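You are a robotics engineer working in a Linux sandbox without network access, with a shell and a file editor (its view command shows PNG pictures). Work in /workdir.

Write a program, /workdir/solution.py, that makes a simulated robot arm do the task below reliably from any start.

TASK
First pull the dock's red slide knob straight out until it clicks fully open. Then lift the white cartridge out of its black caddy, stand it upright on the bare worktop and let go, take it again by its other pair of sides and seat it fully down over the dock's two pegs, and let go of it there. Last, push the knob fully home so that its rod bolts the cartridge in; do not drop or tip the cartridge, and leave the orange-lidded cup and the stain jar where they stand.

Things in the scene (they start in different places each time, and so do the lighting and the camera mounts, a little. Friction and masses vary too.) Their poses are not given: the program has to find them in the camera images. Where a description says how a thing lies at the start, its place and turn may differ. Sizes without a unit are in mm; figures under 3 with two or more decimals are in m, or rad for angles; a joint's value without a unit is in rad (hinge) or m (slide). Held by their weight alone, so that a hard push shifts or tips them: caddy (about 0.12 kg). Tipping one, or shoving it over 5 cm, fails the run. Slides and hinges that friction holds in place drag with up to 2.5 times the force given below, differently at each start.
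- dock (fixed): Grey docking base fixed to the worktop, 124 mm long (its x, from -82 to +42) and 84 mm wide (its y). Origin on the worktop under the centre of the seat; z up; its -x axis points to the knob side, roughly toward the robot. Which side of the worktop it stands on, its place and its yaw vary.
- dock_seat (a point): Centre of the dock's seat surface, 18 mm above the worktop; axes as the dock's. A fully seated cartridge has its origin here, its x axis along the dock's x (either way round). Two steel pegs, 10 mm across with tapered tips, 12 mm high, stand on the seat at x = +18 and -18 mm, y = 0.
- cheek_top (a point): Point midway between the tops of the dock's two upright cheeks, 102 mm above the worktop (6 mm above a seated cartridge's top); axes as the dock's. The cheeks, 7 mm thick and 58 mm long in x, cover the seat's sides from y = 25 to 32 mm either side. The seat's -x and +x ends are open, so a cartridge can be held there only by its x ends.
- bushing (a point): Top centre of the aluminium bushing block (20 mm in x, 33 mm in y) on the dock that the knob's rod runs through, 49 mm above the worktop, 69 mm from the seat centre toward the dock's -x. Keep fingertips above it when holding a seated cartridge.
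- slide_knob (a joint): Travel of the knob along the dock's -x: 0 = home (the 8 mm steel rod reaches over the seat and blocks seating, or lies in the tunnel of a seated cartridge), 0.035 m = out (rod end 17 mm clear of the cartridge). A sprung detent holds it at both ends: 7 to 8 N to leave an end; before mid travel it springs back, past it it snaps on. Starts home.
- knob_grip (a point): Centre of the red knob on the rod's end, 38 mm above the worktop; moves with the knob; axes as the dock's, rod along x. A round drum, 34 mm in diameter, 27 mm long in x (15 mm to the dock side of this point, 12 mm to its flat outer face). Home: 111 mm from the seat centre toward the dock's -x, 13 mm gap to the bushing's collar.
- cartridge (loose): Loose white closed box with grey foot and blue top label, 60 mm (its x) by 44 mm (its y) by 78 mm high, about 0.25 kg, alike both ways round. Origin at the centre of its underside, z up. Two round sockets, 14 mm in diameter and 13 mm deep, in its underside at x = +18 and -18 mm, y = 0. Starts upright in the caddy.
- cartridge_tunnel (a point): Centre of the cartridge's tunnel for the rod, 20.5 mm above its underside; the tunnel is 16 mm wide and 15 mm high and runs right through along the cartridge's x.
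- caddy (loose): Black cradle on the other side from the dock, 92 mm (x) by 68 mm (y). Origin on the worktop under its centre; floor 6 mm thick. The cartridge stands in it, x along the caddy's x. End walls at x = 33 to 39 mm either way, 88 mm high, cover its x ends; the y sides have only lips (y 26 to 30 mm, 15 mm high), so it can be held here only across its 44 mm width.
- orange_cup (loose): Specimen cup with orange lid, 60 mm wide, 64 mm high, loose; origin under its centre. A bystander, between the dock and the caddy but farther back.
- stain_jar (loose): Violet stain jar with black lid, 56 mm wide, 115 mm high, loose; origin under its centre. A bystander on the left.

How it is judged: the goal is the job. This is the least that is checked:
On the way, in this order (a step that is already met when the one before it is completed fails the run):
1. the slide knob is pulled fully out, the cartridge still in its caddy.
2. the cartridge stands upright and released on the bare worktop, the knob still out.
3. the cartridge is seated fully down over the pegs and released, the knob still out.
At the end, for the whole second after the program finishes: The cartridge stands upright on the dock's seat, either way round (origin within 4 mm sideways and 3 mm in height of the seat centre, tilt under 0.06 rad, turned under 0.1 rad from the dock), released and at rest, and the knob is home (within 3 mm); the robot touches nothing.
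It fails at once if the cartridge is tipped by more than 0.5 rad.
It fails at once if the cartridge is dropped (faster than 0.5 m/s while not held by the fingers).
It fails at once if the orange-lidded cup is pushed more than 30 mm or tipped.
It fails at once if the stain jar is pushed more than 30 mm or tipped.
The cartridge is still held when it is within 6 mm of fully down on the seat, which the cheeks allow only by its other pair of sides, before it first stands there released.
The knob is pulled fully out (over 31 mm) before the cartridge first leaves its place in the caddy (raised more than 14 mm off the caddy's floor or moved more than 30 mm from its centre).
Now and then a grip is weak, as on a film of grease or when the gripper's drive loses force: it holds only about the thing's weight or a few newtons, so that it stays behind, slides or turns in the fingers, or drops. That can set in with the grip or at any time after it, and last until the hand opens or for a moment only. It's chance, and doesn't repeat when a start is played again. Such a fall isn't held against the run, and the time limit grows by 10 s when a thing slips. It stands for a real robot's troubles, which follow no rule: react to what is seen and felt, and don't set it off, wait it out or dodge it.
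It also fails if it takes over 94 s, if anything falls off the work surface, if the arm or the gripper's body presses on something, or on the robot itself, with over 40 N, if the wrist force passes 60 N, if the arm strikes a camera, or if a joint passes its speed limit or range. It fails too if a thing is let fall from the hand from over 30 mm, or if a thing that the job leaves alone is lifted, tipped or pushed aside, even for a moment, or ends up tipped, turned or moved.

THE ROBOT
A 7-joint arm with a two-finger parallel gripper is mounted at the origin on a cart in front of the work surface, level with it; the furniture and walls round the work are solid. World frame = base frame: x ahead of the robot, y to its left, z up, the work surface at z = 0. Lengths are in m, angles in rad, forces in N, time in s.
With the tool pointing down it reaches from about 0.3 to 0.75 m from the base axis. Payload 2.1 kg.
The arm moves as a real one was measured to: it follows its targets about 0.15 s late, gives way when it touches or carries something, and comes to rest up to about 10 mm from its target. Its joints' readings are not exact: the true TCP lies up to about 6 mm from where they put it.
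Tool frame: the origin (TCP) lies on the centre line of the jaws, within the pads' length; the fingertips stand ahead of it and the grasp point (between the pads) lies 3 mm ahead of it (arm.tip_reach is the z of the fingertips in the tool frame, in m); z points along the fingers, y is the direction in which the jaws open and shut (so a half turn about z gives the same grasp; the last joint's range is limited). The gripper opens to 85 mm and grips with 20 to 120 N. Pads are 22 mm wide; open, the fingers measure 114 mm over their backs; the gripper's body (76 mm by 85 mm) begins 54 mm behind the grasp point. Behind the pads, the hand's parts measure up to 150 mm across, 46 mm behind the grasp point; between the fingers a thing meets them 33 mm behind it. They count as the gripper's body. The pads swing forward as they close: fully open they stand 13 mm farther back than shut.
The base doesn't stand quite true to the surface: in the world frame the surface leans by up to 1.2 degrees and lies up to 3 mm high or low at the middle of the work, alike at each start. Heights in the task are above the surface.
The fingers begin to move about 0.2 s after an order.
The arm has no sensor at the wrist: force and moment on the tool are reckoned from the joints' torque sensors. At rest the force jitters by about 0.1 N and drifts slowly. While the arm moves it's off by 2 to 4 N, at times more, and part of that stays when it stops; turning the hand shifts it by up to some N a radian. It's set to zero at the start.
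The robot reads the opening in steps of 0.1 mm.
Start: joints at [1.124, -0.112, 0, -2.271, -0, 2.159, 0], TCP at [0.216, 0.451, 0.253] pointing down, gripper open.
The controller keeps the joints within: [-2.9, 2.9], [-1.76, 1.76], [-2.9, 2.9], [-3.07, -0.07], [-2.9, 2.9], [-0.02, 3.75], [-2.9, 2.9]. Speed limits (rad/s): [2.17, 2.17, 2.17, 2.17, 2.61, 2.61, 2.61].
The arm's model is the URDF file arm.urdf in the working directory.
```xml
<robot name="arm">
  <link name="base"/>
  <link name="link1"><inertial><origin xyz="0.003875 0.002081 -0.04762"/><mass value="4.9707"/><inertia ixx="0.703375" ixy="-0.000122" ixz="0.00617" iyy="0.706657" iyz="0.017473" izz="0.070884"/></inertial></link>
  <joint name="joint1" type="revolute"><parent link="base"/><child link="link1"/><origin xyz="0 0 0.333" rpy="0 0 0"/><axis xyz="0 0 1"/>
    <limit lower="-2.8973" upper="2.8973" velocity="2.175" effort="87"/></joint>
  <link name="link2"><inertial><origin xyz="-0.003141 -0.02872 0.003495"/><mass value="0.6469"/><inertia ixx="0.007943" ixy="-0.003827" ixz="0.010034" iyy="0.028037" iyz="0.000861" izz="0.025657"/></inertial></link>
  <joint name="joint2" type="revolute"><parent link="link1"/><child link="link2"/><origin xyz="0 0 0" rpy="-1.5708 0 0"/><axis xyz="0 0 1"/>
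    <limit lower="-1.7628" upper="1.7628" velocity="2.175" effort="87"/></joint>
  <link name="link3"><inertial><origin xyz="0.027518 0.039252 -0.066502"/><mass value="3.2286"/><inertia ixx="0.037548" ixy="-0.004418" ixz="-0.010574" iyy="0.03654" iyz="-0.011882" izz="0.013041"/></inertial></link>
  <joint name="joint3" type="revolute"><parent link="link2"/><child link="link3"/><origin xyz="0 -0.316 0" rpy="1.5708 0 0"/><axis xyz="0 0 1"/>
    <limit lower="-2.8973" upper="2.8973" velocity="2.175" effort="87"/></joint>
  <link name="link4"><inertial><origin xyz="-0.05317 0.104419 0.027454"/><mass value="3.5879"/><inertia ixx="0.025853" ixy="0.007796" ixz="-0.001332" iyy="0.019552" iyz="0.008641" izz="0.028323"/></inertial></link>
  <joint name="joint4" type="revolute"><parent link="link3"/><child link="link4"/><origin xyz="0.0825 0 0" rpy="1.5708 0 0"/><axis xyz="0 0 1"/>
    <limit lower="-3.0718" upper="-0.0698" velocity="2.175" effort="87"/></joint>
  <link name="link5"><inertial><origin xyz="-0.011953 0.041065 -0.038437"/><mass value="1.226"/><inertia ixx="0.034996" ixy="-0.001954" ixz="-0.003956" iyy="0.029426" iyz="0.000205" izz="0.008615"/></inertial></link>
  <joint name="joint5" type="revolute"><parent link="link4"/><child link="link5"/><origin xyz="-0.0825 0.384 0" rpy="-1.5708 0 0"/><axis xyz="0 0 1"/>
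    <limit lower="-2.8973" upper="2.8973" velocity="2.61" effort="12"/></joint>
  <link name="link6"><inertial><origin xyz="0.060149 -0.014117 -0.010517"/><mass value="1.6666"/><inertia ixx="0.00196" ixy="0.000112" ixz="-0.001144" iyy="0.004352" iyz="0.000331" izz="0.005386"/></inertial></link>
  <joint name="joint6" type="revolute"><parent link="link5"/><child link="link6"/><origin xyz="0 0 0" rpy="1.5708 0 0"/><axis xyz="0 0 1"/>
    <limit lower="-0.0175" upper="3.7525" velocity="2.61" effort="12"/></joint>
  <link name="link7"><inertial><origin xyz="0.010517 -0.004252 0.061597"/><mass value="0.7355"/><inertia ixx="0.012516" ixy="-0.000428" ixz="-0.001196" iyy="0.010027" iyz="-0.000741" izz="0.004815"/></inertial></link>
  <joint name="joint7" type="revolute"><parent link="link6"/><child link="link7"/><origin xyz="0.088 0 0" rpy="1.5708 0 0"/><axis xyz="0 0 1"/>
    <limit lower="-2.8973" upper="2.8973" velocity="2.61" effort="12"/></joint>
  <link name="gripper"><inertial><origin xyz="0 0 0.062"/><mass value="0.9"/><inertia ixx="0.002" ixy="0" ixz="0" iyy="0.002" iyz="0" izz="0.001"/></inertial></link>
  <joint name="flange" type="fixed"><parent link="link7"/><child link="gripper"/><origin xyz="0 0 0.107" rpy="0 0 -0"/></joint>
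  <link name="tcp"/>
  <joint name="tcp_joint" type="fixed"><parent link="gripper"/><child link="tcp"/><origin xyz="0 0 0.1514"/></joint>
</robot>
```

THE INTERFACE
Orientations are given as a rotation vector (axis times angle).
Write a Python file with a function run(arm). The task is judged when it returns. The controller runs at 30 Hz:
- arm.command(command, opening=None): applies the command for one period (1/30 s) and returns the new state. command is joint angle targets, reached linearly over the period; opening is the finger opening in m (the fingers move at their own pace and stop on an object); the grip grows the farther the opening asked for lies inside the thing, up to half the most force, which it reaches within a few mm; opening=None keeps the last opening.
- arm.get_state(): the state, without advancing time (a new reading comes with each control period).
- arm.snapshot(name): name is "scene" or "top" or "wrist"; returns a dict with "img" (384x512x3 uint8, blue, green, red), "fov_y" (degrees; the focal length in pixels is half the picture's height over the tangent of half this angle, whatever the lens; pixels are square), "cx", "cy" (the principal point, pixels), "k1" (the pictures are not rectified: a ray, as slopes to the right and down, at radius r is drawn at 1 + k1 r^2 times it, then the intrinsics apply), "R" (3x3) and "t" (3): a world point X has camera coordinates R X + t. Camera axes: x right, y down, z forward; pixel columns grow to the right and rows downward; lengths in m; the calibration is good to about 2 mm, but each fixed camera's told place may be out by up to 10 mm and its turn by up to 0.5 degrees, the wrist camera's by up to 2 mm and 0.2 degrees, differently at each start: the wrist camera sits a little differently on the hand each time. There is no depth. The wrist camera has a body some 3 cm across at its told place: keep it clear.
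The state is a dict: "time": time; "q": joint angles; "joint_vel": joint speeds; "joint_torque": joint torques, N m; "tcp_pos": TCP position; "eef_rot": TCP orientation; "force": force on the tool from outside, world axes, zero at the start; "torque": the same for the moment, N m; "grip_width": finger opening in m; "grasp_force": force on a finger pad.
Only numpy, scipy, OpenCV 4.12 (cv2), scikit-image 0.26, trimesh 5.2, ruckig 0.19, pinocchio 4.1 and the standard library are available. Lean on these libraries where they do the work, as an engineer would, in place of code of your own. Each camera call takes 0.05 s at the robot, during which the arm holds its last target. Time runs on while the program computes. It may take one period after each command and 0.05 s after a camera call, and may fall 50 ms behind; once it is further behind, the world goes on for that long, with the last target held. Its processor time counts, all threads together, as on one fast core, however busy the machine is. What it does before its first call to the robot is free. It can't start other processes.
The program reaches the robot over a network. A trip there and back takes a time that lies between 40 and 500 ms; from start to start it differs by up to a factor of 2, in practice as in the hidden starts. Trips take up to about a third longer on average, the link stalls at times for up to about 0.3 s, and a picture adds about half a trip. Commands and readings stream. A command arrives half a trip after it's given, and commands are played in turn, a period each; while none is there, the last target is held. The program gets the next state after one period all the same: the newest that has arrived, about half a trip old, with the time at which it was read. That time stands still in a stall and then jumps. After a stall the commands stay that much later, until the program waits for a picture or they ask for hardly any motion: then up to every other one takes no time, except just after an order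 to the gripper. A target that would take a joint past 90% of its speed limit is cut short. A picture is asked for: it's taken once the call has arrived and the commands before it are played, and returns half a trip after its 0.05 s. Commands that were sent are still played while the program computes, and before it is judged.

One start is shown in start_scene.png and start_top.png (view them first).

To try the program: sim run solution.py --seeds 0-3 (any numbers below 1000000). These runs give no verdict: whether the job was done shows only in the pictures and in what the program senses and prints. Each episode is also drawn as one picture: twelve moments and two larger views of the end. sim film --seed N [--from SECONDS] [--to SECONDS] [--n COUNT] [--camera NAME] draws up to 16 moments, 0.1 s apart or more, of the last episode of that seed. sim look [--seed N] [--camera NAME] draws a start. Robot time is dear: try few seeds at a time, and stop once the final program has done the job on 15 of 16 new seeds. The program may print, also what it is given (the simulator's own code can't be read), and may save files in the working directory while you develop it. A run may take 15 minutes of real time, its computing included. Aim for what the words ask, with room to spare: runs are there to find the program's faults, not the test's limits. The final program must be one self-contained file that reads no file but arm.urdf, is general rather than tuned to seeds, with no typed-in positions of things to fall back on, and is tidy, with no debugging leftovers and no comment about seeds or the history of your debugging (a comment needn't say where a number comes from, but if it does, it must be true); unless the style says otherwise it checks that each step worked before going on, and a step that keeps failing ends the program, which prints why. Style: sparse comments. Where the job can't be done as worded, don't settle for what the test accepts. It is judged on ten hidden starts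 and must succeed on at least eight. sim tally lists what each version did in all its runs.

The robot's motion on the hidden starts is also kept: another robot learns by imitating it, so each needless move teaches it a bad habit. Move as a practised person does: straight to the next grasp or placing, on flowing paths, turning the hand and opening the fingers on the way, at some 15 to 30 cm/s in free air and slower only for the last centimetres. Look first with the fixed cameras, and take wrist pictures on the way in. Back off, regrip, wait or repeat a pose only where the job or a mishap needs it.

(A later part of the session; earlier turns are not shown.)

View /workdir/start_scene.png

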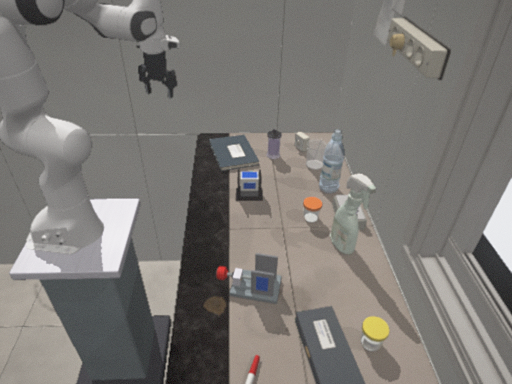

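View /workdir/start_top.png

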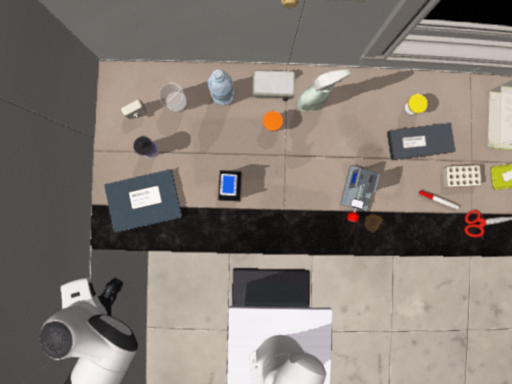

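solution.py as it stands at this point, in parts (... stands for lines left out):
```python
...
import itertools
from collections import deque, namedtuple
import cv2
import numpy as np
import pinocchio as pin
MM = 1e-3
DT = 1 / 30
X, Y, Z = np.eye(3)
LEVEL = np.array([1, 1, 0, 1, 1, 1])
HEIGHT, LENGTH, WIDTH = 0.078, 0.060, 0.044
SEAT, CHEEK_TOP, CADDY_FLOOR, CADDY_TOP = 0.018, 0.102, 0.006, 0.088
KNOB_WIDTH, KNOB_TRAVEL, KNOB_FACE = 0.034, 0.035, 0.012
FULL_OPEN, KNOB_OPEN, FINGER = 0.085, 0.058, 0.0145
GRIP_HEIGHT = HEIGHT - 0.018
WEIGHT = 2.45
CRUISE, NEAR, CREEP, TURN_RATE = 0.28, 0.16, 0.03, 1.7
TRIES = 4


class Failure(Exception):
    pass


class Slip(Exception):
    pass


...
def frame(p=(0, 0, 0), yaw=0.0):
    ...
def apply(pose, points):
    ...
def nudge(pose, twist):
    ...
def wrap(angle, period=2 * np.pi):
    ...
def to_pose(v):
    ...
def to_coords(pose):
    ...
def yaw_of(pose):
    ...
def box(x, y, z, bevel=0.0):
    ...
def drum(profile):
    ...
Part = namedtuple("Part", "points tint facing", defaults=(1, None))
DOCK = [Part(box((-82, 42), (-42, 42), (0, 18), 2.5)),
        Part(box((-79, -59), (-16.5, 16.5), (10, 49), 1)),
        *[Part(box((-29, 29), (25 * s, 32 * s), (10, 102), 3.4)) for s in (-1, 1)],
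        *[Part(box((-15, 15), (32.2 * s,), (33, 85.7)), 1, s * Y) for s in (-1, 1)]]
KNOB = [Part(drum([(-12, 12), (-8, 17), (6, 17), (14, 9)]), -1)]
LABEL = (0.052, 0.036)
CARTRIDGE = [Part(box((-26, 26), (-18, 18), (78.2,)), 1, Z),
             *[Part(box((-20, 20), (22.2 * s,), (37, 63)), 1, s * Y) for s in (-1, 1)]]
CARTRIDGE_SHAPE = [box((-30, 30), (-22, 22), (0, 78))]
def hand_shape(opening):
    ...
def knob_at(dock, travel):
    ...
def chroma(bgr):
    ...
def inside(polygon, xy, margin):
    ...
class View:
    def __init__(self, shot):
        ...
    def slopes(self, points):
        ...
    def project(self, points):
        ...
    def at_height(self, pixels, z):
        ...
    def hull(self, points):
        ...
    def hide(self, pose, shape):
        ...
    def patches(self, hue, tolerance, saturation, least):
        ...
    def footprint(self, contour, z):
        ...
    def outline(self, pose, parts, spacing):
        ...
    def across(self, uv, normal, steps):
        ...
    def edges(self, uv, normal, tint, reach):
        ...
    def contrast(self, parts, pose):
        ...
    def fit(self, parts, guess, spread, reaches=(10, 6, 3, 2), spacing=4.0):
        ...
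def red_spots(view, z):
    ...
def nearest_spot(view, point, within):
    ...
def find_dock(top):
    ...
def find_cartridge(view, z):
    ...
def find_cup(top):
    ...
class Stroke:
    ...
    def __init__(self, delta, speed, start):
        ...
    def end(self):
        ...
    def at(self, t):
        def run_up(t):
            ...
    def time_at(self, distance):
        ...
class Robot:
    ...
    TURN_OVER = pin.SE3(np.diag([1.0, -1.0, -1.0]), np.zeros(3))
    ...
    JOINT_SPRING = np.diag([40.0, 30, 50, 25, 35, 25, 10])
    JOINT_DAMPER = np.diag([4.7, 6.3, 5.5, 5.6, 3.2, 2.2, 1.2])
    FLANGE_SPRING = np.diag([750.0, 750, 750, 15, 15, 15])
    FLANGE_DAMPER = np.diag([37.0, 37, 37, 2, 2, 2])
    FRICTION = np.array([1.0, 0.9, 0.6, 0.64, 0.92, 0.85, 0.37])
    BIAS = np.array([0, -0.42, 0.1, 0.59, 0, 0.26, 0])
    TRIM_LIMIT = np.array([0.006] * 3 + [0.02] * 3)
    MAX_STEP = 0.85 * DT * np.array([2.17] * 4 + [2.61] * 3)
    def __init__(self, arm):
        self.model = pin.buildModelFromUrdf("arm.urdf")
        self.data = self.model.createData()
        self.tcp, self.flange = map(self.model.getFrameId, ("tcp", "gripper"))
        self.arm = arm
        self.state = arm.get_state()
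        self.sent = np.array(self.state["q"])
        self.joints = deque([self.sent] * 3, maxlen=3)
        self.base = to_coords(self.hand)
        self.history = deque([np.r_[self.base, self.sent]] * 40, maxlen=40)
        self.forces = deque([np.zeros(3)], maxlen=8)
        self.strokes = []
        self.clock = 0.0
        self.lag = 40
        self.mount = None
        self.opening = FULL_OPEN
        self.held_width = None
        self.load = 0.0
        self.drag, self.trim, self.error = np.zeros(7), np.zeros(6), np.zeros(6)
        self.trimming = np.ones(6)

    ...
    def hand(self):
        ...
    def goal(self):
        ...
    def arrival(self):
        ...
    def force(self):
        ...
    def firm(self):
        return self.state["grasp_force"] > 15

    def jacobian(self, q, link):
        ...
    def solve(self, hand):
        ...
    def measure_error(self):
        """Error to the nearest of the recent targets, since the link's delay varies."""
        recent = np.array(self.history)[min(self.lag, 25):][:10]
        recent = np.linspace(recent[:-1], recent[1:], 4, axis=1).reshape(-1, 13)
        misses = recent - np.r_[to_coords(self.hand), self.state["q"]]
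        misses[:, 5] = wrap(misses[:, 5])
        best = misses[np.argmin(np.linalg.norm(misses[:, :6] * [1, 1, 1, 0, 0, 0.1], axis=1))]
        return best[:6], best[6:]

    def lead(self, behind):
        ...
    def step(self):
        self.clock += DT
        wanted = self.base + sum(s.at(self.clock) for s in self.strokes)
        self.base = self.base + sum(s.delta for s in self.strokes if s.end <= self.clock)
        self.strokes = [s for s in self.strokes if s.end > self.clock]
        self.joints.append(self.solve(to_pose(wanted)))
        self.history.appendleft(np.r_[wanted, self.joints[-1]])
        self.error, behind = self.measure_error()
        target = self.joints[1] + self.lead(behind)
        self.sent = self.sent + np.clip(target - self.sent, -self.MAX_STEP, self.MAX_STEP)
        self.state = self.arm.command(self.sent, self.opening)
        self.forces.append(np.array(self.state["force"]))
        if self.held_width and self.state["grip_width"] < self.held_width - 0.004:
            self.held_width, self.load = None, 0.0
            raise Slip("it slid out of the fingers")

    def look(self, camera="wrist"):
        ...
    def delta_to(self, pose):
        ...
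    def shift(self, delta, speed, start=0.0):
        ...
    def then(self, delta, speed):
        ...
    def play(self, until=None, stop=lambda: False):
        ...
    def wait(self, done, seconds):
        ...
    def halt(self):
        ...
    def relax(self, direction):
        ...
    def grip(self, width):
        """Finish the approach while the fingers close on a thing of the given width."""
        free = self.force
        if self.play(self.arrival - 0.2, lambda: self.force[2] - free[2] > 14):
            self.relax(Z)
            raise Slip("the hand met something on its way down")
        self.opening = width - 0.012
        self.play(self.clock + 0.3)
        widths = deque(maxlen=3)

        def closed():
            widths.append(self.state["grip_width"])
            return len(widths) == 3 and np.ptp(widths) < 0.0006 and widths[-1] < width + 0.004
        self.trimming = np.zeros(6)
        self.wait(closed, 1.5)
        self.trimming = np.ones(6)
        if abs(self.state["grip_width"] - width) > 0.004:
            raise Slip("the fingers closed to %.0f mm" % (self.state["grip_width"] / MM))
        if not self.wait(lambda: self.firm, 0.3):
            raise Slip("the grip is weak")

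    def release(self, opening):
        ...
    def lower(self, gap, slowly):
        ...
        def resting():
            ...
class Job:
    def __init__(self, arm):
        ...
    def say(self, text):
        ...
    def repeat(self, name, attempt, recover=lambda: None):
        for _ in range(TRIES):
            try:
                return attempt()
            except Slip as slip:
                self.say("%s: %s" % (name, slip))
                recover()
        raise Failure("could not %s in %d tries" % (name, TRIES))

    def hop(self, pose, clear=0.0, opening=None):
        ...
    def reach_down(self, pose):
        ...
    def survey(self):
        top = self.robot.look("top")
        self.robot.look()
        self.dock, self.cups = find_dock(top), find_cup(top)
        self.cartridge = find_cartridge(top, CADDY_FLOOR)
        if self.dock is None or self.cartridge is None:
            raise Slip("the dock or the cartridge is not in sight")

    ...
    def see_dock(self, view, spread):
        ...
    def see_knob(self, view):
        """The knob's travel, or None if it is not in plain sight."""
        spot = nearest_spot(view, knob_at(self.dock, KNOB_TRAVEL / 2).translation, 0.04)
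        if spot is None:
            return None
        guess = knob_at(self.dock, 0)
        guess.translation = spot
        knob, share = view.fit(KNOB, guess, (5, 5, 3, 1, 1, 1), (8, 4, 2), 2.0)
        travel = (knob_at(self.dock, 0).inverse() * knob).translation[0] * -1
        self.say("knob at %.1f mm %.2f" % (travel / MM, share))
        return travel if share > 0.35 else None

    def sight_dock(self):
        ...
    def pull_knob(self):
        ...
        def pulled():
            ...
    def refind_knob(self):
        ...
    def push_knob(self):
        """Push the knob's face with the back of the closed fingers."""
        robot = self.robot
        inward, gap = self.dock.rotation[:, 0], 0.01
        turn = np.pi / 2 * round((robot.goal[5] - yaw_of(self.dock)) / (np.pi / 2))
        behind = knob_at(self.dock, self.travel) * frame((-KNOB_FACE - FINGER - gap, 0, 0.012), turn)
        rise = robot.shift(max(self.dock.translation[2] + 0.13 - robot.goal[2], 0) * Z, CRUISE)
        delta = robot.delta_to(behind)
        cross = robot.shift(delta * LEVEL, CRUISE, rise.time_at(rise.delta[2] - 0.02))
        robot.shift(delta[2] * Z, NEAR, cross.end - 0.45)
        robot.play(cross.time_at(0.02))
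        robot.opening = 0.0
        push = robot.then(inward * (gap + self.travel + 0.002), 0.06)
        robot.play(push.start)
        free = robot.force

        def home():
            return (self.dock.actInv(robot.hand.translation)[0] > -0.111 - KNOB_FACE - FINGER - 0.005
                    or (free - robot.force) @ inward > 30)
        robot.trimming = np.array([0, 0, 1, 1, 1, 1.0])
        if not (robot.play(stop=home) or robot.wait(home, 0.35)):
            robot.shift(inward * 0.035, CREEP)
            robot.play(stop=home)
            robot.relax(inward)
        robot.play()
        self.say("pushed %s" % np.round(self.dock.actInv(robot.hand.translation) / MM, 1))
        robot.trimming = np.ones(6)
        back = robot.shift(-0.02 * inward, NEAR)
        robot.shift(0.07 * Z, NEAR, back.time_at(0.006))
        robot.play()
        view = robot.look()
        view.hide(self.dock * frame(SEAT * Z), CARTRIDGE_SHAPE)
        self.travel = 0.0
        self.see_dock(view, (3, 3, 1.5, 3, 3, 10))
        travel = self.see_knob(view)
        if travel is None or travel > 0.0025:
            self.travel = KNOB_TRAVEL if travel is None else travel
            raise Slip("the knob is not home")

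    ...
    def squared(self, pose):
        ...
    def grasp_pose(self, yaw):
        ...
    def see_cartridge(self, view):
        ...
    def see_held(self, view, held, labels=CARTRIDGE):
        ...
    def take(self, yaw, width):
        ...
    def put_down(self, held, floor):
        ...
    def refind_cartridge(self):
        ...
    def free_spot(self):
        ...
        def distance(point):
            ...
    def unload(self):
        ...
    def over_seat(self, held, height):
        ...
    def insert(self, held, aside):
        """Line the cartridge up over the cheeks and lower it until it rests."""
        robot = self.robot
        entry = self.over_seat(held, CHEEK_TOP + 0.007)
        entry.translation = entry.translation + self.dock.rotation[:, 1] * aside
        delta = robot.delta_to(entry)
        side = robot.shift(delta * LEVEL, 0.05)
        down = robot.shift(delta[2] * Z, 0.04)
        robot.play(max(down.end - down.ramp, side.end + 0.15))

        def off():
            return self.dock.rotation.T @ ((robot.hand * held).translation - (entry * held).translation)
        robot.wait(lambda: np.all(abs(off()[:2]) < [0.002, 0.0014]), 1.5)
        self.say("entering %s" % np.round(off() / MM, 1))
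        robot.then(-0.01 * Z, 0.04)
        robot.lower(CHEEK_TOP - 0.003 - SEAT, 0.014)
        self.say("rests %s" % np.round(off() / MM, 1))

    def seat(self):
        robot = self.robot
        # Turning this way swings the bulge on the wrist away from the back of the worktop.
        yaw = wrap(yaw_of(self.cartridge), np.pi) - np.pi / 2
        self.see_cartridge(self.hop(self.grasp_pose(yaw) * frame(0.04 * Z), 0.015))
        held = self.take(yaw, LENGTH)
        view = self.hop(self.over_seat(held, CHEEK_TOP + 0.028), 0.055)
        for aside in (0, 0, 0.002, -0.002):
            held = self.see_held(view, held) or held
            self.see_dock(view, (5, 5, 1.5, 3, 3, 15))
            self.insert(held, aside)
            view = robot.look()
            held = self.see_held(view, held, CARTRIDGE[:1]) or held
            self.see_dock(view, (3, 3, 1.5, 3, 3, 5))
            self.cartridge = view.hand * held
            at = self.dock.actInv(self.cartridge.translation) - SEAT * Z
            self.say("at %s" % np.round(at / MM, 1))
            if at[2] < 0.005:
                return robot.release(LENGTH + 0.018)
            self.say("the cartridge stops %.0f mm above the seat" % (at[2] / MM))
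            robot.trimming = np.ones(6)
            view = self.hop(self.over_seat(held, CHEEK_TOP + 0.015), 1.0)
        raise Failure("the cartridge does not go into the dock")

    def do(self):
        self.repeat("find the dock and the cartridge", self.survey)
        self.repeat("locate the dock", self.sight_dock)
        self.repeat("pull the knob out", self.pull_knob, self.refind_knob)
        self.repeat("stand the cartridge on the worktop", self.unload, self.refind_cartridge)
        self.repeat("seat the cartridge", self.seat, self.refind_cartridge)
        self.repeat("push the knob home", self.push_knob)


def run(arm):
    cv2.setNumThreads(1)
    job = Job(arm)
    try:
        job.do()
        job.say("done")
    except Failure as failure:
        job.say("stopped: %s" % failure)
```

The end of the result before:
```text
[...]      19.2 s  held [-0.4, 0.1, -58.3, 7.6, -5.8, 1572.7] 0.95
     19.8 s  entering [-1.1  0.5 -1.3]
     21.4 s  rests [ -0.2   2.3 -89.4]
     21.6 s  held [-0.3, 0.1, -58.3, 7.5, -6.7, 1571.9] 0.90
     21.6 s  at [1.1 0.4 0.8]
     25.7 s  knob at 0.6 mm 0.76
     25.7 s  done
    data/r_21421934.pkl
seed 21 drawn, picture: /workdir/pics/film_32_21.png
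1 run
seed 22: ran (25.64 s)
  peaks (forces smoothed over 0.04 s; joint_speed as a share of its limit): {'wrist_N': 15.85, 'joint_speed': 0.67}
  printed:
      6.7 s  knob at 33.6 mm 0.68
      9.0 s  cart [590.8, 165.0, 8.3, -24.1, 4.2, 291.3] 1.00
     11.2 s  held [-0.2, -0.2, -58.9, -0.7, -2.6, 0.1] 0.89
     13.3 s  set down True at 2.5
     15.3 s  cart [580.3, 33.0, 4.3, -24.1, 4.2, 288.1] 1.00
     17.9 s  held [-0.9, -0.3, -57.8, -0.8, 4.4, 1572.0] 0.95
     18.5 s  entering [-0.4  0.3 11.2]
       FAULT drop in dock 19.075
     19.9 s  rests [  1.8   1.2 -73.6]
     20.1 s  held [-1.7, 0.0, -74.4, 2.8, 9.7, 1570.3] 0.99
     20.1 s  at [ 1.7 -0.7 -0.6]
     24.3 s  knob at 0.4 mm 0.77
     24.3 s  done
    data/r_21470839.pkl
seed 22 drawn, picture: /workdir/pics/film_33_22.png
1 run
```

```bash
cd /workdir; python - <<'E'
import re
s=open('solution.py').read()
def rep(a,b,n=1):
    global s
    assert s.count(a)==n,(s.count(a),a);s=s.replace(a,b)
for k in ('dock %s','knob at','pushed','cart %s','held %s','set down','entering','rests %s','at %s'):
    s,n=re.subn(r' *self\.say\("'+re.escape(k)+r'.*\n','',s);assert n==1,k
s=s.replace('Slip','Mishap').replace('as slip:','as mishap:').replace('(name, slip)','(name, mishap)')
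rep('class Failure(Exception):\n    pass','class Failure(Exception):\n    """Ends the program."""')
rep('class Mishap(Exception):\n    pass','class Mishap(Exception):\n    """Ends one try at a step."""')
rep("self.lag = 40","self.lag = 25");rep("[min(self.lag, 25):][:10]","[self.lag:self.lag + 10]")
rep("(knob_at(self.dock, 0).inverse() * knob).translation[0] * -1","-knob_at(self.dock, 0).actInv(knob.translation)[0]")
rep("lambda: self.firm, 0.3","lambda: self.firm, 0.6");rep('["grasp_force"] > 15','["grasp_force"] > 35')
rep("robot.then(-0.01 * Z, 0.04)\n        robot.lower(CHEEK_TOP - 0.003 - SEAT, 0.014)","robot.then(-0.013 * Z, 0.04)\n        robot.lower(CHEEK_TOP - 0.006 - SEAT, 0.014)")
rep('''        if self.dock is None or self.cartridge is None:
            raise Mishap("the dock or the cartridge is not in sight")''','''        if self.dock is None or self.cartridge is None or not self.cups:
            raise Mishap("the dock, the cartridge or the cup is not in sight")''')
rep('''            try:
                return attempt()
''','''            try:
                attempt()
                return self.say("%s: done" % name)
''')
rep('"find the dock and the cartridge"','"survey the worktop"')
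rep('''        if travel is None or travel > 0.0025:
            self.travel = KNOB_TRAVEL if travel is None else travel
            raise Mishap("the knob is not home")
''','''        if travel is None or travel > 0.003:
            self.travel = KNOB_TRAVEL if travel is None else travel
            raise Mishap("the knob is not home")
        self.say("the knob reads %.1f mm from home" % (travel / MM))
''')
rep('''            at = self.dock.actInv(self.cartridge.translation) - SEAT * Z
            if at[2] < 0.005:
                return robot.release(LENGTH + 0.018)
            self.say("the cartridge stops %.0f mm above the seat" % (at[2] / MM))
''','''            above = self.dock.actInv(self.cartridge.translation)[2] - SEAT
            self.say("the cartridge rests %.1f mm above the seat" % (above / MM))
            if above < 0.005:
                return robot.release(LENGTH + 0.018)
''')
rep('''        job.do()
        job.say("done")
''','''        job.do()
''')
rep('''        if self.held_width and self.state["grip_width"]''','''        if self.held_width and self.state["grip_width"]''')
open('solution.py','w').write(s)
E
python -m pyflakes solution.py 2>/dev/null; awk 'length>110{print FILENAME": "FNR}' solution.py; sed -n '/-- motion/,$p' solution.py
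```

```text
# ---------------------------------------------------------------- motion

class Stroke:
    """A straight move with smooth ramps. Strokes overlap in time and add up."""

    def __init__(self, delta, speed, start):
        distance = np.linalg.norm(delta[:3])
        turn = np.linalg.norm(delta[3:]) / TURN_RATE
        self.ramp = np.clip(max(min(np.sqrt(distance / 0.5), speed / 0.5), np.sqrt(turn / 4)), 0.2, 0.45)
        self.cruise = max(distance / speed, turn, self.ramp)
        self.delta, self.start = delta, start

    @property
    def end(self):
        return self.start + self.cruise + self.ramp

    def at(self, t):
        def run_up(t):
            u = min(max(t / self.ramp, 0.0), 1.0)
            return self.ramp * (u ** 3 - u ** 4 / 2) + max(t - self.ramp, 0.0)
        t -= self.start
        return self.delta * (run_up(t) - run_up(t - self.cruise)) / self.cruise

    def time_at(self, distance):
        times = np.arange(self.start, self.end, DT)
        return next((t for t in times if np.linalg.norm(self.at(t)[:3]) >= distance), self.end)


class Robot:
    """Drives the hand frame: the tool frame turned over, so that its z points up."""
    TURN_OVER = pin.SE3(np.diag([1.0, -1.0, -1.0]), np.zeros(3))
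    # The arm behaves as damped springs in the joints and at the flange, against dry friction.
    JOINT_SPRING = np.diag([40.0, 30, 50, 25, 35, 25, 10])
    JOINT_DAMPER = np.diag([4.7, 6.3, 5.5, 5.6, 3.2, 2.2, 1.2])
    FLANGE_SPRING = np.diag([750.0, 750, 750, 15, 15, 15])
    FLANGE_DAMPER = np.diag([37.0, 37, 37, 2, 2, 2])
    FRICTION = np.array([1.0, 0.9, 0.6, 0.64, 0.92, 0.85, 0.37])
    BIAS = np.array([0, -0.42, 0.1, 0.59, 0, 0.26, 0])
    TRIM_LIMIT = np.array([0.006] * 3 + [0.02] * 3)
    MAX_STEP = 0.85 * DT * np.array([2.17] * 4 + [2.61] * 3)

    def __init__(self, arm):
        self.model = pin.buildModelFromUrdf("arm.urdf")
        self.data = self.model.createData()
        self.tcp, self.flange = map(self.model.getFrameId, ("tcp", "gripper"))
        self.arm = arm
        self.state = arm.get_state()
        self.sent = np.array(self.state["q"])
        self.joints = deque([self.sent] * 3, maxlen=3)
        self.base = to_coords(self.hand)
        self.history = deque([np.r_[self.base, self.sent]] * 40, maxlen=40)
        self.forces = deque([np.zeros(3)], maxlen=8)
        self.strokes = []
        self.clock = 0.0
        self.lag = 25
        self.mount = None
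        self.opening = FULL_OPEN
        self.held_width = None
        self.load = 0.0
        self.drag, self.trim, self.error = np.zeros(7), np.zeros(6), np.zeros(6)
        self.trimming = np.ones(6)

    @property
    def hand(self):
        return pin.SE3(pin.exp3(np.array(self.state["eef_rot"])),
                       np.array(self.state["tcp_pos"])) * self.TURN_OVER

    @property
    def goal(self):
        return self.base + sum(s.delta for s in self.strokes)

    @property
    def arrival(self):
        return max((s.end for s in self.strokes), default=self.clock)

    @property
    def force(self):
        return np.mean(list(self.forces)[-2:], axis=0)

    @property
    def firm(self):
        return self.state["grasp_force"] > 35

    def jacobian(self, q, link):
        return pin.computeFrameJacobian(self.model, self.data, q, link, pin.LOCAL_WORLD_ALIGNED)

    def solve(self, hand):
        tool, q = hand * self.TURN_OVER, self.joints[-1].copy()
        for _ in range(3):
            jacobian = np.vstack([self.jacobian(q, self.tcp), np.eye(7)[2]])
            now = pin.updateFramePlacement(self.model, self.data, self.tcp)
            miss = np.r_[tool.translation - now.translation,
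                         pin.log3(tool.rotation @ now.rotation.T), -q[2]]
            q += np.linalg.solve(jacobian, miss)
        if min((q - self.model.lowerPositionLimit).min(), (self.model.upperPositionLimit - q).min()) < 0.04:
            raise Failure("the path leaves the arm's range")
        return q

    def measure_error(self):
        """Error to the nearest of the recent targets, since the link's delay varies."""
        recent = np.array(self.history)[self.lag:self.lag + 10]
        recent = np.linspace(recent[:-1], recent[1:], 4, axis=1).reshape(-1, 13)
        misses = recent - np.r_[to_coords(self.hand), self.state["q"]]
        misses[:, 5] = wrap(misses[:, 5])
        best = misses[np.argmin(np.linalg.norm(misses[:, :6] * [1, 1, 1, 0, 0, 0.1], axis=1))]
        return best[:6], best[6:]

    def lead(self, behind):
        """How far the joint targets must run ahead for the arm to keep to its path."""
        before, q, after = self.joints
        velocity, acceleration = (after - before) / (2 * DT), (after - 2 * q + before) / DT ** 2
        tcp, flange = self.jacobian(q, self.tcp), self.jacobian(q, self.flange)
        calm = 1 / (1 + (np.linalg.norm(tcp[:2] @ velocity) / 0.1) ** 2)
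        pull = np.clip(self.error, -self.TRIM_LIMIT / 2, self.TRIM_LIMIT / 2)
        self.trim += DT * self.trimming * (1.8 * calm * pull - (1 - calm) * self.trim)
        self.trim = np.clip(self.trim, -self.TRIM_LIMIT, self.TRIM_LIMIT)
        self.drag += 0.7 * (np.tanh(velocity / 0.006 + np.clip(behind / 0.003, -1.5, 1.5)) - self.drag)
        shoulder = abs(pin.computeGeneralizedGravity(self.model, self.data, q)) * np.eye(7)[1]
        friction = 0.9 * (self.FRICTION + 0.02 * shoulder) * self.drag + self.BIAS - 0.011 * shoulder
        stiffness = self.JOINT_SPRING + flange.T @ self.FLANGE_SPRING @ flange
        damping = self.JOINT_DAMPER + flange.T @ self.FLANGE_DAMPER @ flange
        torque = (pin.crba(self.model, self.data, q) @ acceleration + damping @ velocity
                  + friction + tcp[2] * self.load)
        return np.linalg.solve(stiffness, torque) + np.linalg.pinv(tcp) @ self.trim

    def step(self):
        self.clock += DT
        wanted = self.base + sum(s.at(self.clock) for s in self.strokes)
        self.base = self.base + sum(s.delta for s in self.strokes if s.end <= self.clock)
        self.strokes = [s for s in self.strokes if s.end > self.clock]
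        self.joints.append(self.solve(to_pose(wanted)))
        self.history.appendleft(np.r_[wanted, self.joints[-1]])
        self.error, behind = self.measure_error()
        target = self.joints[1] + self.lead(behind)
        self.sent = self.sent + np.clip(target - self.sent, -self.MAX_STEP, self.MAX_STEP)
        self.state = self.arm.command(self.sent, self.opening)
        self.forces.append(np.array(self.state["force"]))
        if self.held_width and self.state["grip_width"] < self.held_width - 0.004:
            self.held_width, self.load = None, 0.0
            raise Mishap("it slid out of the fingers")

    def look(self, camera="wrist"):
        before = self.state["time"]
        view = View(self.arm.snapshot(camera))
        self.state = self.arm.get_state()
        periods = round((self.state["time"] - before) / DT)
        self.history.extendleft([self.history[0]] * periods)
        if not self.clock:
            self.lag = min(self.lag, periods + 1)
        if camera == "wrist":
            if self.mount is None:
                self.mount = view.from_world * self.hand
            view.hand = view.pose * self.mount
            view.hide(view.hand, hand_shape(self.state["grip_width"]))
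        return view

    def delta_to(self, pose):
        delta = to_coords(pose) - self.goal
        delta[5] = wrap(to_coords(pose)[5]) - self.goal[5]
        return delta

    def shift(self, delta, speed, start=0.0):
        stroke = Stroke(np.r_[delta, np.zeros(6 - len(delta))], speed, max(start, self.clock))
        self.strokes.append(stroke)
        return stroke

    def then(self, delta, speed):
        """Blend a stroke onto the end of the last one."""
        last = max(self.strokes, key=lambda s: s.end, default=None)
        stroke = self.shift(delta, speed)
        if last:
            stroke.start = max(last.end - min(last.ramp, stroke.ramp), self.clock)
        return stroke

    def play(self, until=None, stop=lambda: False):
        """Follow the strokes to their end or to a given time; true if stopped sooner."""
        until = self.arrival if until is None else until
        while self.clock < until:
            self.step()
            if stop():
                return True
        return False

    def wait(self, done, seconds):
        return done() or self.play(self.clock + seconds, done)

    def halt(self):
        """Give up the strokes and brake."""
        now, before = self.history[0][:6], self.history[1][:6]
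        brake = Stroke((now - before) / DT * 0.2, 1.0, self.clock - 0.2)
        brake.ramp = brake.cruise = 0.2
        self.base, self.strokes = now - brake.at(self.clock), [brake]

    def relax(self, direction):
        """Take back what the target has run ahead of the hand along a direction."""
        self.base, self.strokes = self.history[0][:6], []
        self.joints.extend([self.joints[-1]] * 3)
        self.shift(direction * ((self.hand.translation - self.base[:3]) @ direction), NEAR)

    def grip(self, width):
        """Finish the approach while the fingers close on a thing of the given width."""
        free = self.force
        if self.play(self.arrival - 0.2, lambda: self.force[2] - free[2] > 14):
            self.relax(Z)
            raise Mishap("the hand met something on its way down")
        self.opening = width - 0.012
        self.play(self.clock + 0.3)
        widths = deque(maxlen=3)

        def closed():
            widths.append(self.state["grip_width"])
            return len(widths) == 3 and np.ptp(widths) < 0.0006 and widths[-1] < width + 0.004
        self.trimming = np.zeros(6)
        self.wait(closed, 1.5)
        self.trimming = np.ones(6)
        if abs(self.state["grip_width"] - width) > 0.004:
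            raise Mishap("the fingers closed to %.0f mm" % (self.state["grip_width"] / MM))
        if not self.wait(lambda: self.firm, 0.6):
            raise Mishap("the grip is weak")

    def release(self, opening):
        clear = min(self.state["grip_width"] + 0.004, opening - 0.002)
        self.held_width, self.opening = None, opening
        if not self.wait(lambda: self.state["grip_width"] > clear, 2.0):
            raise Failure("the fingers do not open")
        self.load, self.trimming = 0.0, np.ones(6)

    def lower(self, gap, slowly):
        """Lower what is held by about the gap, the last part slowly, until it rests on
        something; true if it does."""
        begun = self.then(-Z * (gap - slowly), 0.12).start if gap > slowly else self.clock
        creep = self.then(-Z * (min(gap, slowly) + 0.015), CREEP)
        self.play(begun)
        free = np.median(self.forces, axis=0)[2]
        track = deque(maxlen=4)

        def resting():
            push = self.force[2] - free
            self.trimming[2] = self.clock < creep.start and push < 4
            track.append((self.state["time"], self.state["tcp_pos"][2]))
            lapse, sunk = np.ptp(track, axis=0)
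            stalled = self.clock > begun + 0.5 and lapse > 0.08 and sunk < 0.005 * lapse
            return push > 14 or (push > 4 and stalled)
        rests = self.play(stop=resting) or self.wait(resting, 0.5)
        self.relax(Z)
        return rests


# ---------------------------------------------------------------- the job

class Job:
    def __init__(self, arm):
        self.robot = Robot(arm)
        self.dock = self.cartridge = self.caddy = self.cups = self.top_error = None
        self.travel = 0.0

    def say(self, text):
        print("%5.1f s  %s" % (self.robot.state["time"], text))

    def repeat(self, name, attempt, recover=lambda: None):
        for _ in range(TRIES):
            try:
                attempt()
                return self.say("%s: done" % name)
            except Mishap as mishap:
                self.say("%s: %s" % (name, mishap))
                recover()
        raise Failure("could not %s in %d tries" % (name, TRIES))

    def hop(self, pose, clear=0.0, opening=None):
        """Arch over to a pose, first rising by the clearance, and take a wrist picture there."""
        robot = self.robot
        delta = robot.delta_to(pose)
        if delta[2] > 0:
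            cross = robot.shift(delta * LEVEL, CRUISE, robot.shift(delta[2] * Z, CRUISE).time_at(clear))
        else:
            cross = robot.shift(delta * LEVEL, CRUISE)
            robot.shift(delta[2] * Z, NEAR, cross.end - 0.75)
        if opening is not None:
            robot.play(cross.start)
            robot.opening = opening
        robot.play(robot.arrival - 0.08)
        return robot.look()

    def reach_down(self, pose):
        """Line up with a pose on the way down to it."""
        robot = self.robot
        delta = robot.delta_to(pose)
        side = robot.shift(delta * LEVEL, NEAR)
        robot.shift(delta[2] * Z, NEAR, side.end - 0.45)

    def survey(self):
        top = self.robot.look("top")
        self.robot.look()
        self.dock, self.cups = find_dock(top), find_cup(top)
        self.cartridge = find_cartridge(top, CADDY_FLOOR)
        if self.dock is None or self.cartridge is None or not self.cups:
            raise Mishap("the dock, the cartridge or the cup is not in sight")

    # -- dock and knob

    def see_dock(self, view, spread):
        guess = self.dock.copy()
        knob = knob_at(guess, self.travel).translation
        spot = nearest_spot(view, knob, 0.04)
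        if spot is not None and np.linalg.norm(spot - knob) > 0.006:
            guess.translation = guess.translation + spot - knob
        dock, share = view.fit(DOCK, guess, spread)
        if share < 0.75:
            dock, share = max((dock, share), view.fit(DOCK, self.dock, spread, (14, 10, 6, 3, 2)),
                              key=lambda f: f[1])
        if share > 0.5:
            self.dock = dock
        return share > 0.5

    def see_knob(self, view):
        """The knob's travel, or None if it is not in plain sight."""
        spot = nearest_spot(view, knob_at(self.dock, KNOB_TRAVEL / 2).translation, 0.04)
        if spot is None:
            return None
        guess = knob_at(self.dock, 0)
        guess.translation = spot
        knob, share = view.fit(KNOB, guess, (5, 5, 3, 1, 1, 1), (8, 4, 2), 2.0)
        travel = -knob_at(self.dock, 0).actInv(knob.translation)[0]
        return travel if share > 0.35 else None

    def sight_dock(self):
        coarse = self.dock.translation.copy()
        view = self.hop(knob_at(self.dock, 0) * frame((0.015, 0, 0.13)))
        if not self.see_dock(view, (10, 10, 8, 20, 20, 80)):
            raise Mishap("it is not clearly seen")
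        self.top_error = self.dock.translation - coarse
        self.cartridge = self.squared(frame(self.top_error) * self.cartridge)

    def pull_knob(self):
        robot = self.robot
        out, left = -self.dock.rotation[:, 0], KNOB_TRAVEL - self.travel
        if left < 0.004:
            return
        robot.opening = KNOB_OPEN
        self.reach_down(knob_at(self.dock, self.travel) * frame(0.009 * Z))
        robot.grip(KNOB_WIDTH)
        start, free = robot.hand.translation, robot.force

        def pulled():
            return ((robot.hand.translation - start) @ out > left - 0.004
                    or (free - robot.force) @ out > 30)
        robot.held_width, robot.trimming = KNOB_WIDTH, np.array([0, 0, 1, 1, 1, 1.0])
        robot.shift(out * (left + 0.002), 0.06)
        if not (robot.play(stop=pulled) or robot.wait(pulled, 0.35)):
            robot.shift(out * 0.04, CREEP)
            robot.play(stop=pulled)
            robot.relax(out)
        robot.release(KNOB_OPEN)
        travel = self.see_knob(robot.look())
        if travel is None or travel < KNOB_TRAVEL - 0.007:
            raise Mishap("the knob is not fully out")
        self.travel = KNOB_TRAVEL

    def refind_knob(self):
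        self.robot.halt()
        self.robot.release(KNOB_OPEN)
        travel = self.see_knob(self.hop(knob_at(self.dock, 0.01) * frame(0.05 * Z)))
        if travel is None:
            raise Failure("the knob is not in sight")
        self.travel = np.clip(travel, 0, KNOB_TRAVEL)

    def push_knob(self):
        """Push the knob's face with the back of the closed fingers."""
        robot = self.robot
        inward, gap = self.dock.rotation[:, 0], 0.01
        turn = np.pi / 2 * round((robot.goal[5] - yaw_of(self.dock)) / (np.pi / 2))
        behind = knob_at(self.dock, self.travel) * frame((-KNOB_FACE - FINGER - gap, 0, 0.012), turn)
        rise = robot.shift(max(self.dock.translation[2] + 0.13 - robot.goal[2], 0) * Z, CRUISE)
        delta = robot.delta_to(behind)
        cross = robot.shift(delta * LEVEL, CRUISE, rise.time_at(rise.delta[2] - 0.02))
        robot.shift(delta[2] * Z, NEAR, cross.end - 0.45)
        robot.play(cross.time_at(0.02))
        robot.opening = 0.0
        push = robot.then(inward * (gap + self.travel + 0.002), 0.06)
        robot.play(push.start)
        free = robot.force

        def home():
            return (self.dock.actInv(robot.hand.translation)[0] > -0.111 - KNOB_FACE - FINGER - 0.005
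                    or (free - robot.force) @ inward > 30)
        robot.trimming = np.array([0, 0, 1, 1, 1, 1.0])
        if not (robot.play(stop=home) or robot.wait(home, 0.35)):
            robot.shift(inward * 0.035, CREEP)
            robot.play(stop=home)
            robot.relax(inward)
        robot.play()
        robot.trimming = np.ones(6)
        back = robot.shift(-0.02 * inward, NEAR)
        robot.shift(0.07 * Z, NEAR, back.time_at(0.006))
        robot.play()
        view = robot.look()
        view.hide(self.dock * frame(SEAT * Z), CARTRIDGE_SHAPE)
        self.travel = 0.0
        self.see_dock(view, (3, 3, 1.5, 3, 3, 10))
        travel = self.see_knob(view)
        if travel is None or travel > 0.003:
            self.travel = KNOB_TRAVEL if travel is None else travel
            raise Mishap("the knob is not home")
        self.say("the knob reads %.1f mm from home" % (travel / MM))

    # -- cartridge

    def squared(self, pose):
        """A cartridge pose stood square to the worktop, whose lean the dock shows."""
        coords = to_coords(pose * frame(HEIGHT * Z))
        coords[3:5] = to_coords(self.dock)[3:5]
        return to_pose(coords) * frame(-HEIGHT * Z)

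    def grasp_pose(self, yaw):
        turn = np.pi / 2 * round((yaw - yaw_of(self.cartridge)) / (np.pi / 2))
        return self.cartridge * frame(GRIP_HEIGHT * Z, turn)

    def see_cartridge(self, view):
        guess = find_cartridge(view, self.cartridge.translation[2])
        pose, share = view.fit(CARTRIDGE[:1], self.squared(guess or self.cartridge),
                               (10, 10, 10, 1, 1, 100), (6, 3, 2))
        if share < 0.6:
            raise Mishap("the cartridge is not where it was")
        self.cartridge = pose

    def see_held(self, view, held, labels=CARTRIDGE):
        """The cartridge's pose in the hand, where it may have slid or turned."""
        fingers, view.hidden = view.hidden, view.hidden[:1]
        pose, share = view.fit(labels, view.hand * held, (4, 4, 4, 15, 15, 15), (12, 6, 3, 2))
        if share < 0.7:
            for slid, turned in ((0.01, 0), (0.02, 0), (0.03, 0), (0.01, 0.2), (0.01, -0.2)):
                guess = view.hand * pin.SE3(pin.exp3(turned * Y), -slid * Z)
                loose = np.r_[8, 8, 10, 15 + 150 * abs(held.rotation[1])]
                pose, share = max((pose, share), view.fit(labels, guess * held, loose, (18, 10, 5, 3, 2)),
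                                  key=lambda f: f[1])
                if share > 0.7:
                    break
        view.hidden = fingers
        view.hide(pose, CARTRIDGE_SHAPE)
        return view.hand.actInv(pose) if share > 0.5 else None

    def take(self, yaw, width):
        robot, grasp = self.robot, self.grasp_pose(yaw)
        self.reach_down(grasp)
        robot.grip(width)
        robot.held_width, robot.load = width, WEIGHT
        return grasp.actInv(self.cartridge)

    def put_down(self, held, floor):
        """Lower the cartridge and let go only once it rests at about the floor's height."""
        robot = self.robot
        for _ in range(TRIES):
            rests = robot.lower(max((to_pose(robot.goal) * held).translation[2] - floor, 0), 0.008)
            if (robot.hand * held).translation[2] > floor + 0.007:
                held = self.see_held(robot.look(), held) or held
            self.cartridge = self.squared(robot.hand * held)
            if rests and self.cartridge.translation[2] < floor + 0.01:
                return robot.release(FULL_OPEN)
        raise Failure("the cartridge cannot be set down")

    def refind_cartridge(self):
        """After a mishap: open, rise clear and look for where the cartridge stands."""
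        robot = self.robot
        robot.halt()
        robot.release(FULL_OPEN)
        robot.shift(max(0.2 - robot.goal[2], 0) * Z, NEAR)
        robot.play()
        floor = self.dock.translation[2]
        found = find_cartridge(robot.look(), floor + 0.008)
        if found is None:
            found = find_cartridge(robot.look("top"), 0.008)
            found = found and frame(self.top_error) * found
        if found is None:
            found = find_cartridge(robot.look("scene"), 0.008)
        if found is None:
            raise Failure("the cartridge is not seen standing upright")
        self.cartridge = self.squared(found)

    def free_spot(self):
        """A place between caddy and dock, within easy reach, with room for the hand to turn."""
        caddy, dock = self.caddy.translation, self.dock.translation
        side = np.sign(dock[1] - caddy[1])
        spots = caddy + [(x, side * y, 0) for x in np.arange(-0.2, 0.05, 0.005)
                         for y in np.arange(0.05, 0.2, 0.005)]

        def distance(point):
            return np.linalg.norm((spots - point)[:, :2], axis=1)
        things = [(caddy, 0.13), *[(cup + self.top_error, 0.125) for cup in self.cups],
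                  *[(self.dock.act(x * X), 0.125) for x in (0.02, -0.05, -0.13)]]
        crowding = sum(np.maximum(room - distance(point), 0) for point, room in things)
        crowding += np.maximum(abs(distance(0) - 0.54) - 0.07, 0)
        return spots[np.argmin(10 * crowding + distance(caddy) + 0.5 * distance(dock))]

    def unload(self):
        robot = self.robot
        yaw = wrap(yaw_of(self.cartridge), np.pi)
        self.see_cartridge(self.hop(self.grasp_pose(yaw) * frame(0.085 * Z), 0.04, WIDTH + 0.028))
        self.caddy = self.caddy or self.cartridge * frame(-CADDY_FLOOR * Z)
        start = self.cartridge.translation.copy()
        if np.linalg.norm(start - self.caddy.translation) > 0.1:
            return
        held = self.take(yaw, WIDTH)
        robot.shift((CADDY_TOP + 0.014 - CADDY_FLOOR) * Z, 0.2)
        robot.play(robot.arrival - 0.08)
        now = self.see_held(robot.look(), held)
        if now is None or now.translation[2] < held.translation[2] - 0.007 or not robot.firm:
            self.put_down(now or frame(-0.03 * Z) * held, start[2])
            raise Mishap("the grip does not hold")
        out = robot.shift((self.free_spot() - start) * [1, 1, 0], CRUISE)
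        robot.play(out.time_at(0.05))
        self.put_down(now, self.caddy.translation[2])

    def over_seat(self, held, height):
        """The hand pose that holds the cartridge in line with the seat."""
        seat = self.dock.act(min(height, CHEEK_TOP) * Z) + max(height - CHEEK_TOP, 0) * Z
        flip = np.pi * round((yaw_of(held) - np.pi / 2) / np.pi)
        return pin.SE3(self.dock.rotation, seat) * frame(yaw=flip) * held.inverse()

    def insert(self, held, aside):
        """Line the cartridge up over the cheeks and lower it until it rests."""
        robot = self.robot
        entry = self.over_seat(held, CHEEK_TOP + 0.007)
        entry.translation = entry.translation + self.dock.rotation[:, 1] * aside
        delta = robot.delta_to(entry)
        side = robot.shift(delta * LEVEL, 0.05)
        down = robot.shift(delta[2] * Z, 0.04)
        robot.play(max(down.end - down.ramp, side.end + 0.15))

        def off():
            return self.dock.rotation.T @ ((robot.hand * held).translation - (entry * held).translation)
        robot.wait(lambda: np.all(abs(off()[:2]) < [0.002, 0.0014]), 1.5)
        robot.then(-0.013 * Z, 0.04)
        robot.lower(CHEEK_TOP - 0.006 - SEAT, 0.014)

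    def seat(self):
        robot = self.robot
        # Turning this way swings the bulge on the wrist away from the back of the worktop.
        yaw = wrap(yaw_of(self.cartridge), np.pi) - np.pi / 2
        self.see_cartridge(self.hop(self.grasp_pose(yaw) * frame(0.04 * Z), 0.015))
        held = self.take(yaw, LENGTH)
        view = self.hop(self.over_seat(held, CHEEK_TOP + 0.028), 0.055)
        for aside in (0, 0, 0.002, -0.002):
            held = self.see_held(view, held) or held
            self.see_dock(view, (5, 5, 1.5, 3, 3, 15))
            self.insert(held, aside)
            view = robot.look()
            held = self.see_held(view, held, CARTRIDGE[:1]) or held
            self.see_dock(view, (3, 3, 1.5, 3, 3, 5))
            self.cartridge = view.hand * held
            above = self.dock.actInv(self.cartridge.translation)[2] - SEAT
            self.say("the cartridge rests %.1f mm above the seat" % (above / MM))
            if above < 0.005:
                return robot.release(LENGTH + 0.018)
            robot.trimming = np.ones(6)
            view = self.hop(self.over_seat(held, CHEEK_TOP + 0.015), 1.0)
        raise Failure("the cartridge does not go into the dock")

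    def do(self):
        self.repeat("survey the worktop", self.survey)
        self.repeat("locate the dock", self.sight_dock)
        self.repeat("pull the knob out", self.pull_knob, self.refind_knob)
        self.repeat("stand the cartridge on the worktop", self.unload, self.refind_cartridge)
        self.repeat("seat the cartridge", self.seat, self.refind_cartridge)
        self.repeat("push the knob home", self.push_knob)


def run(arm):
    cv2.setNumThreads(1)
    job = Job(arm)
    try:
        job.do()
    except Failure as failure:
        job.say("stopped: %s" % failure)
```

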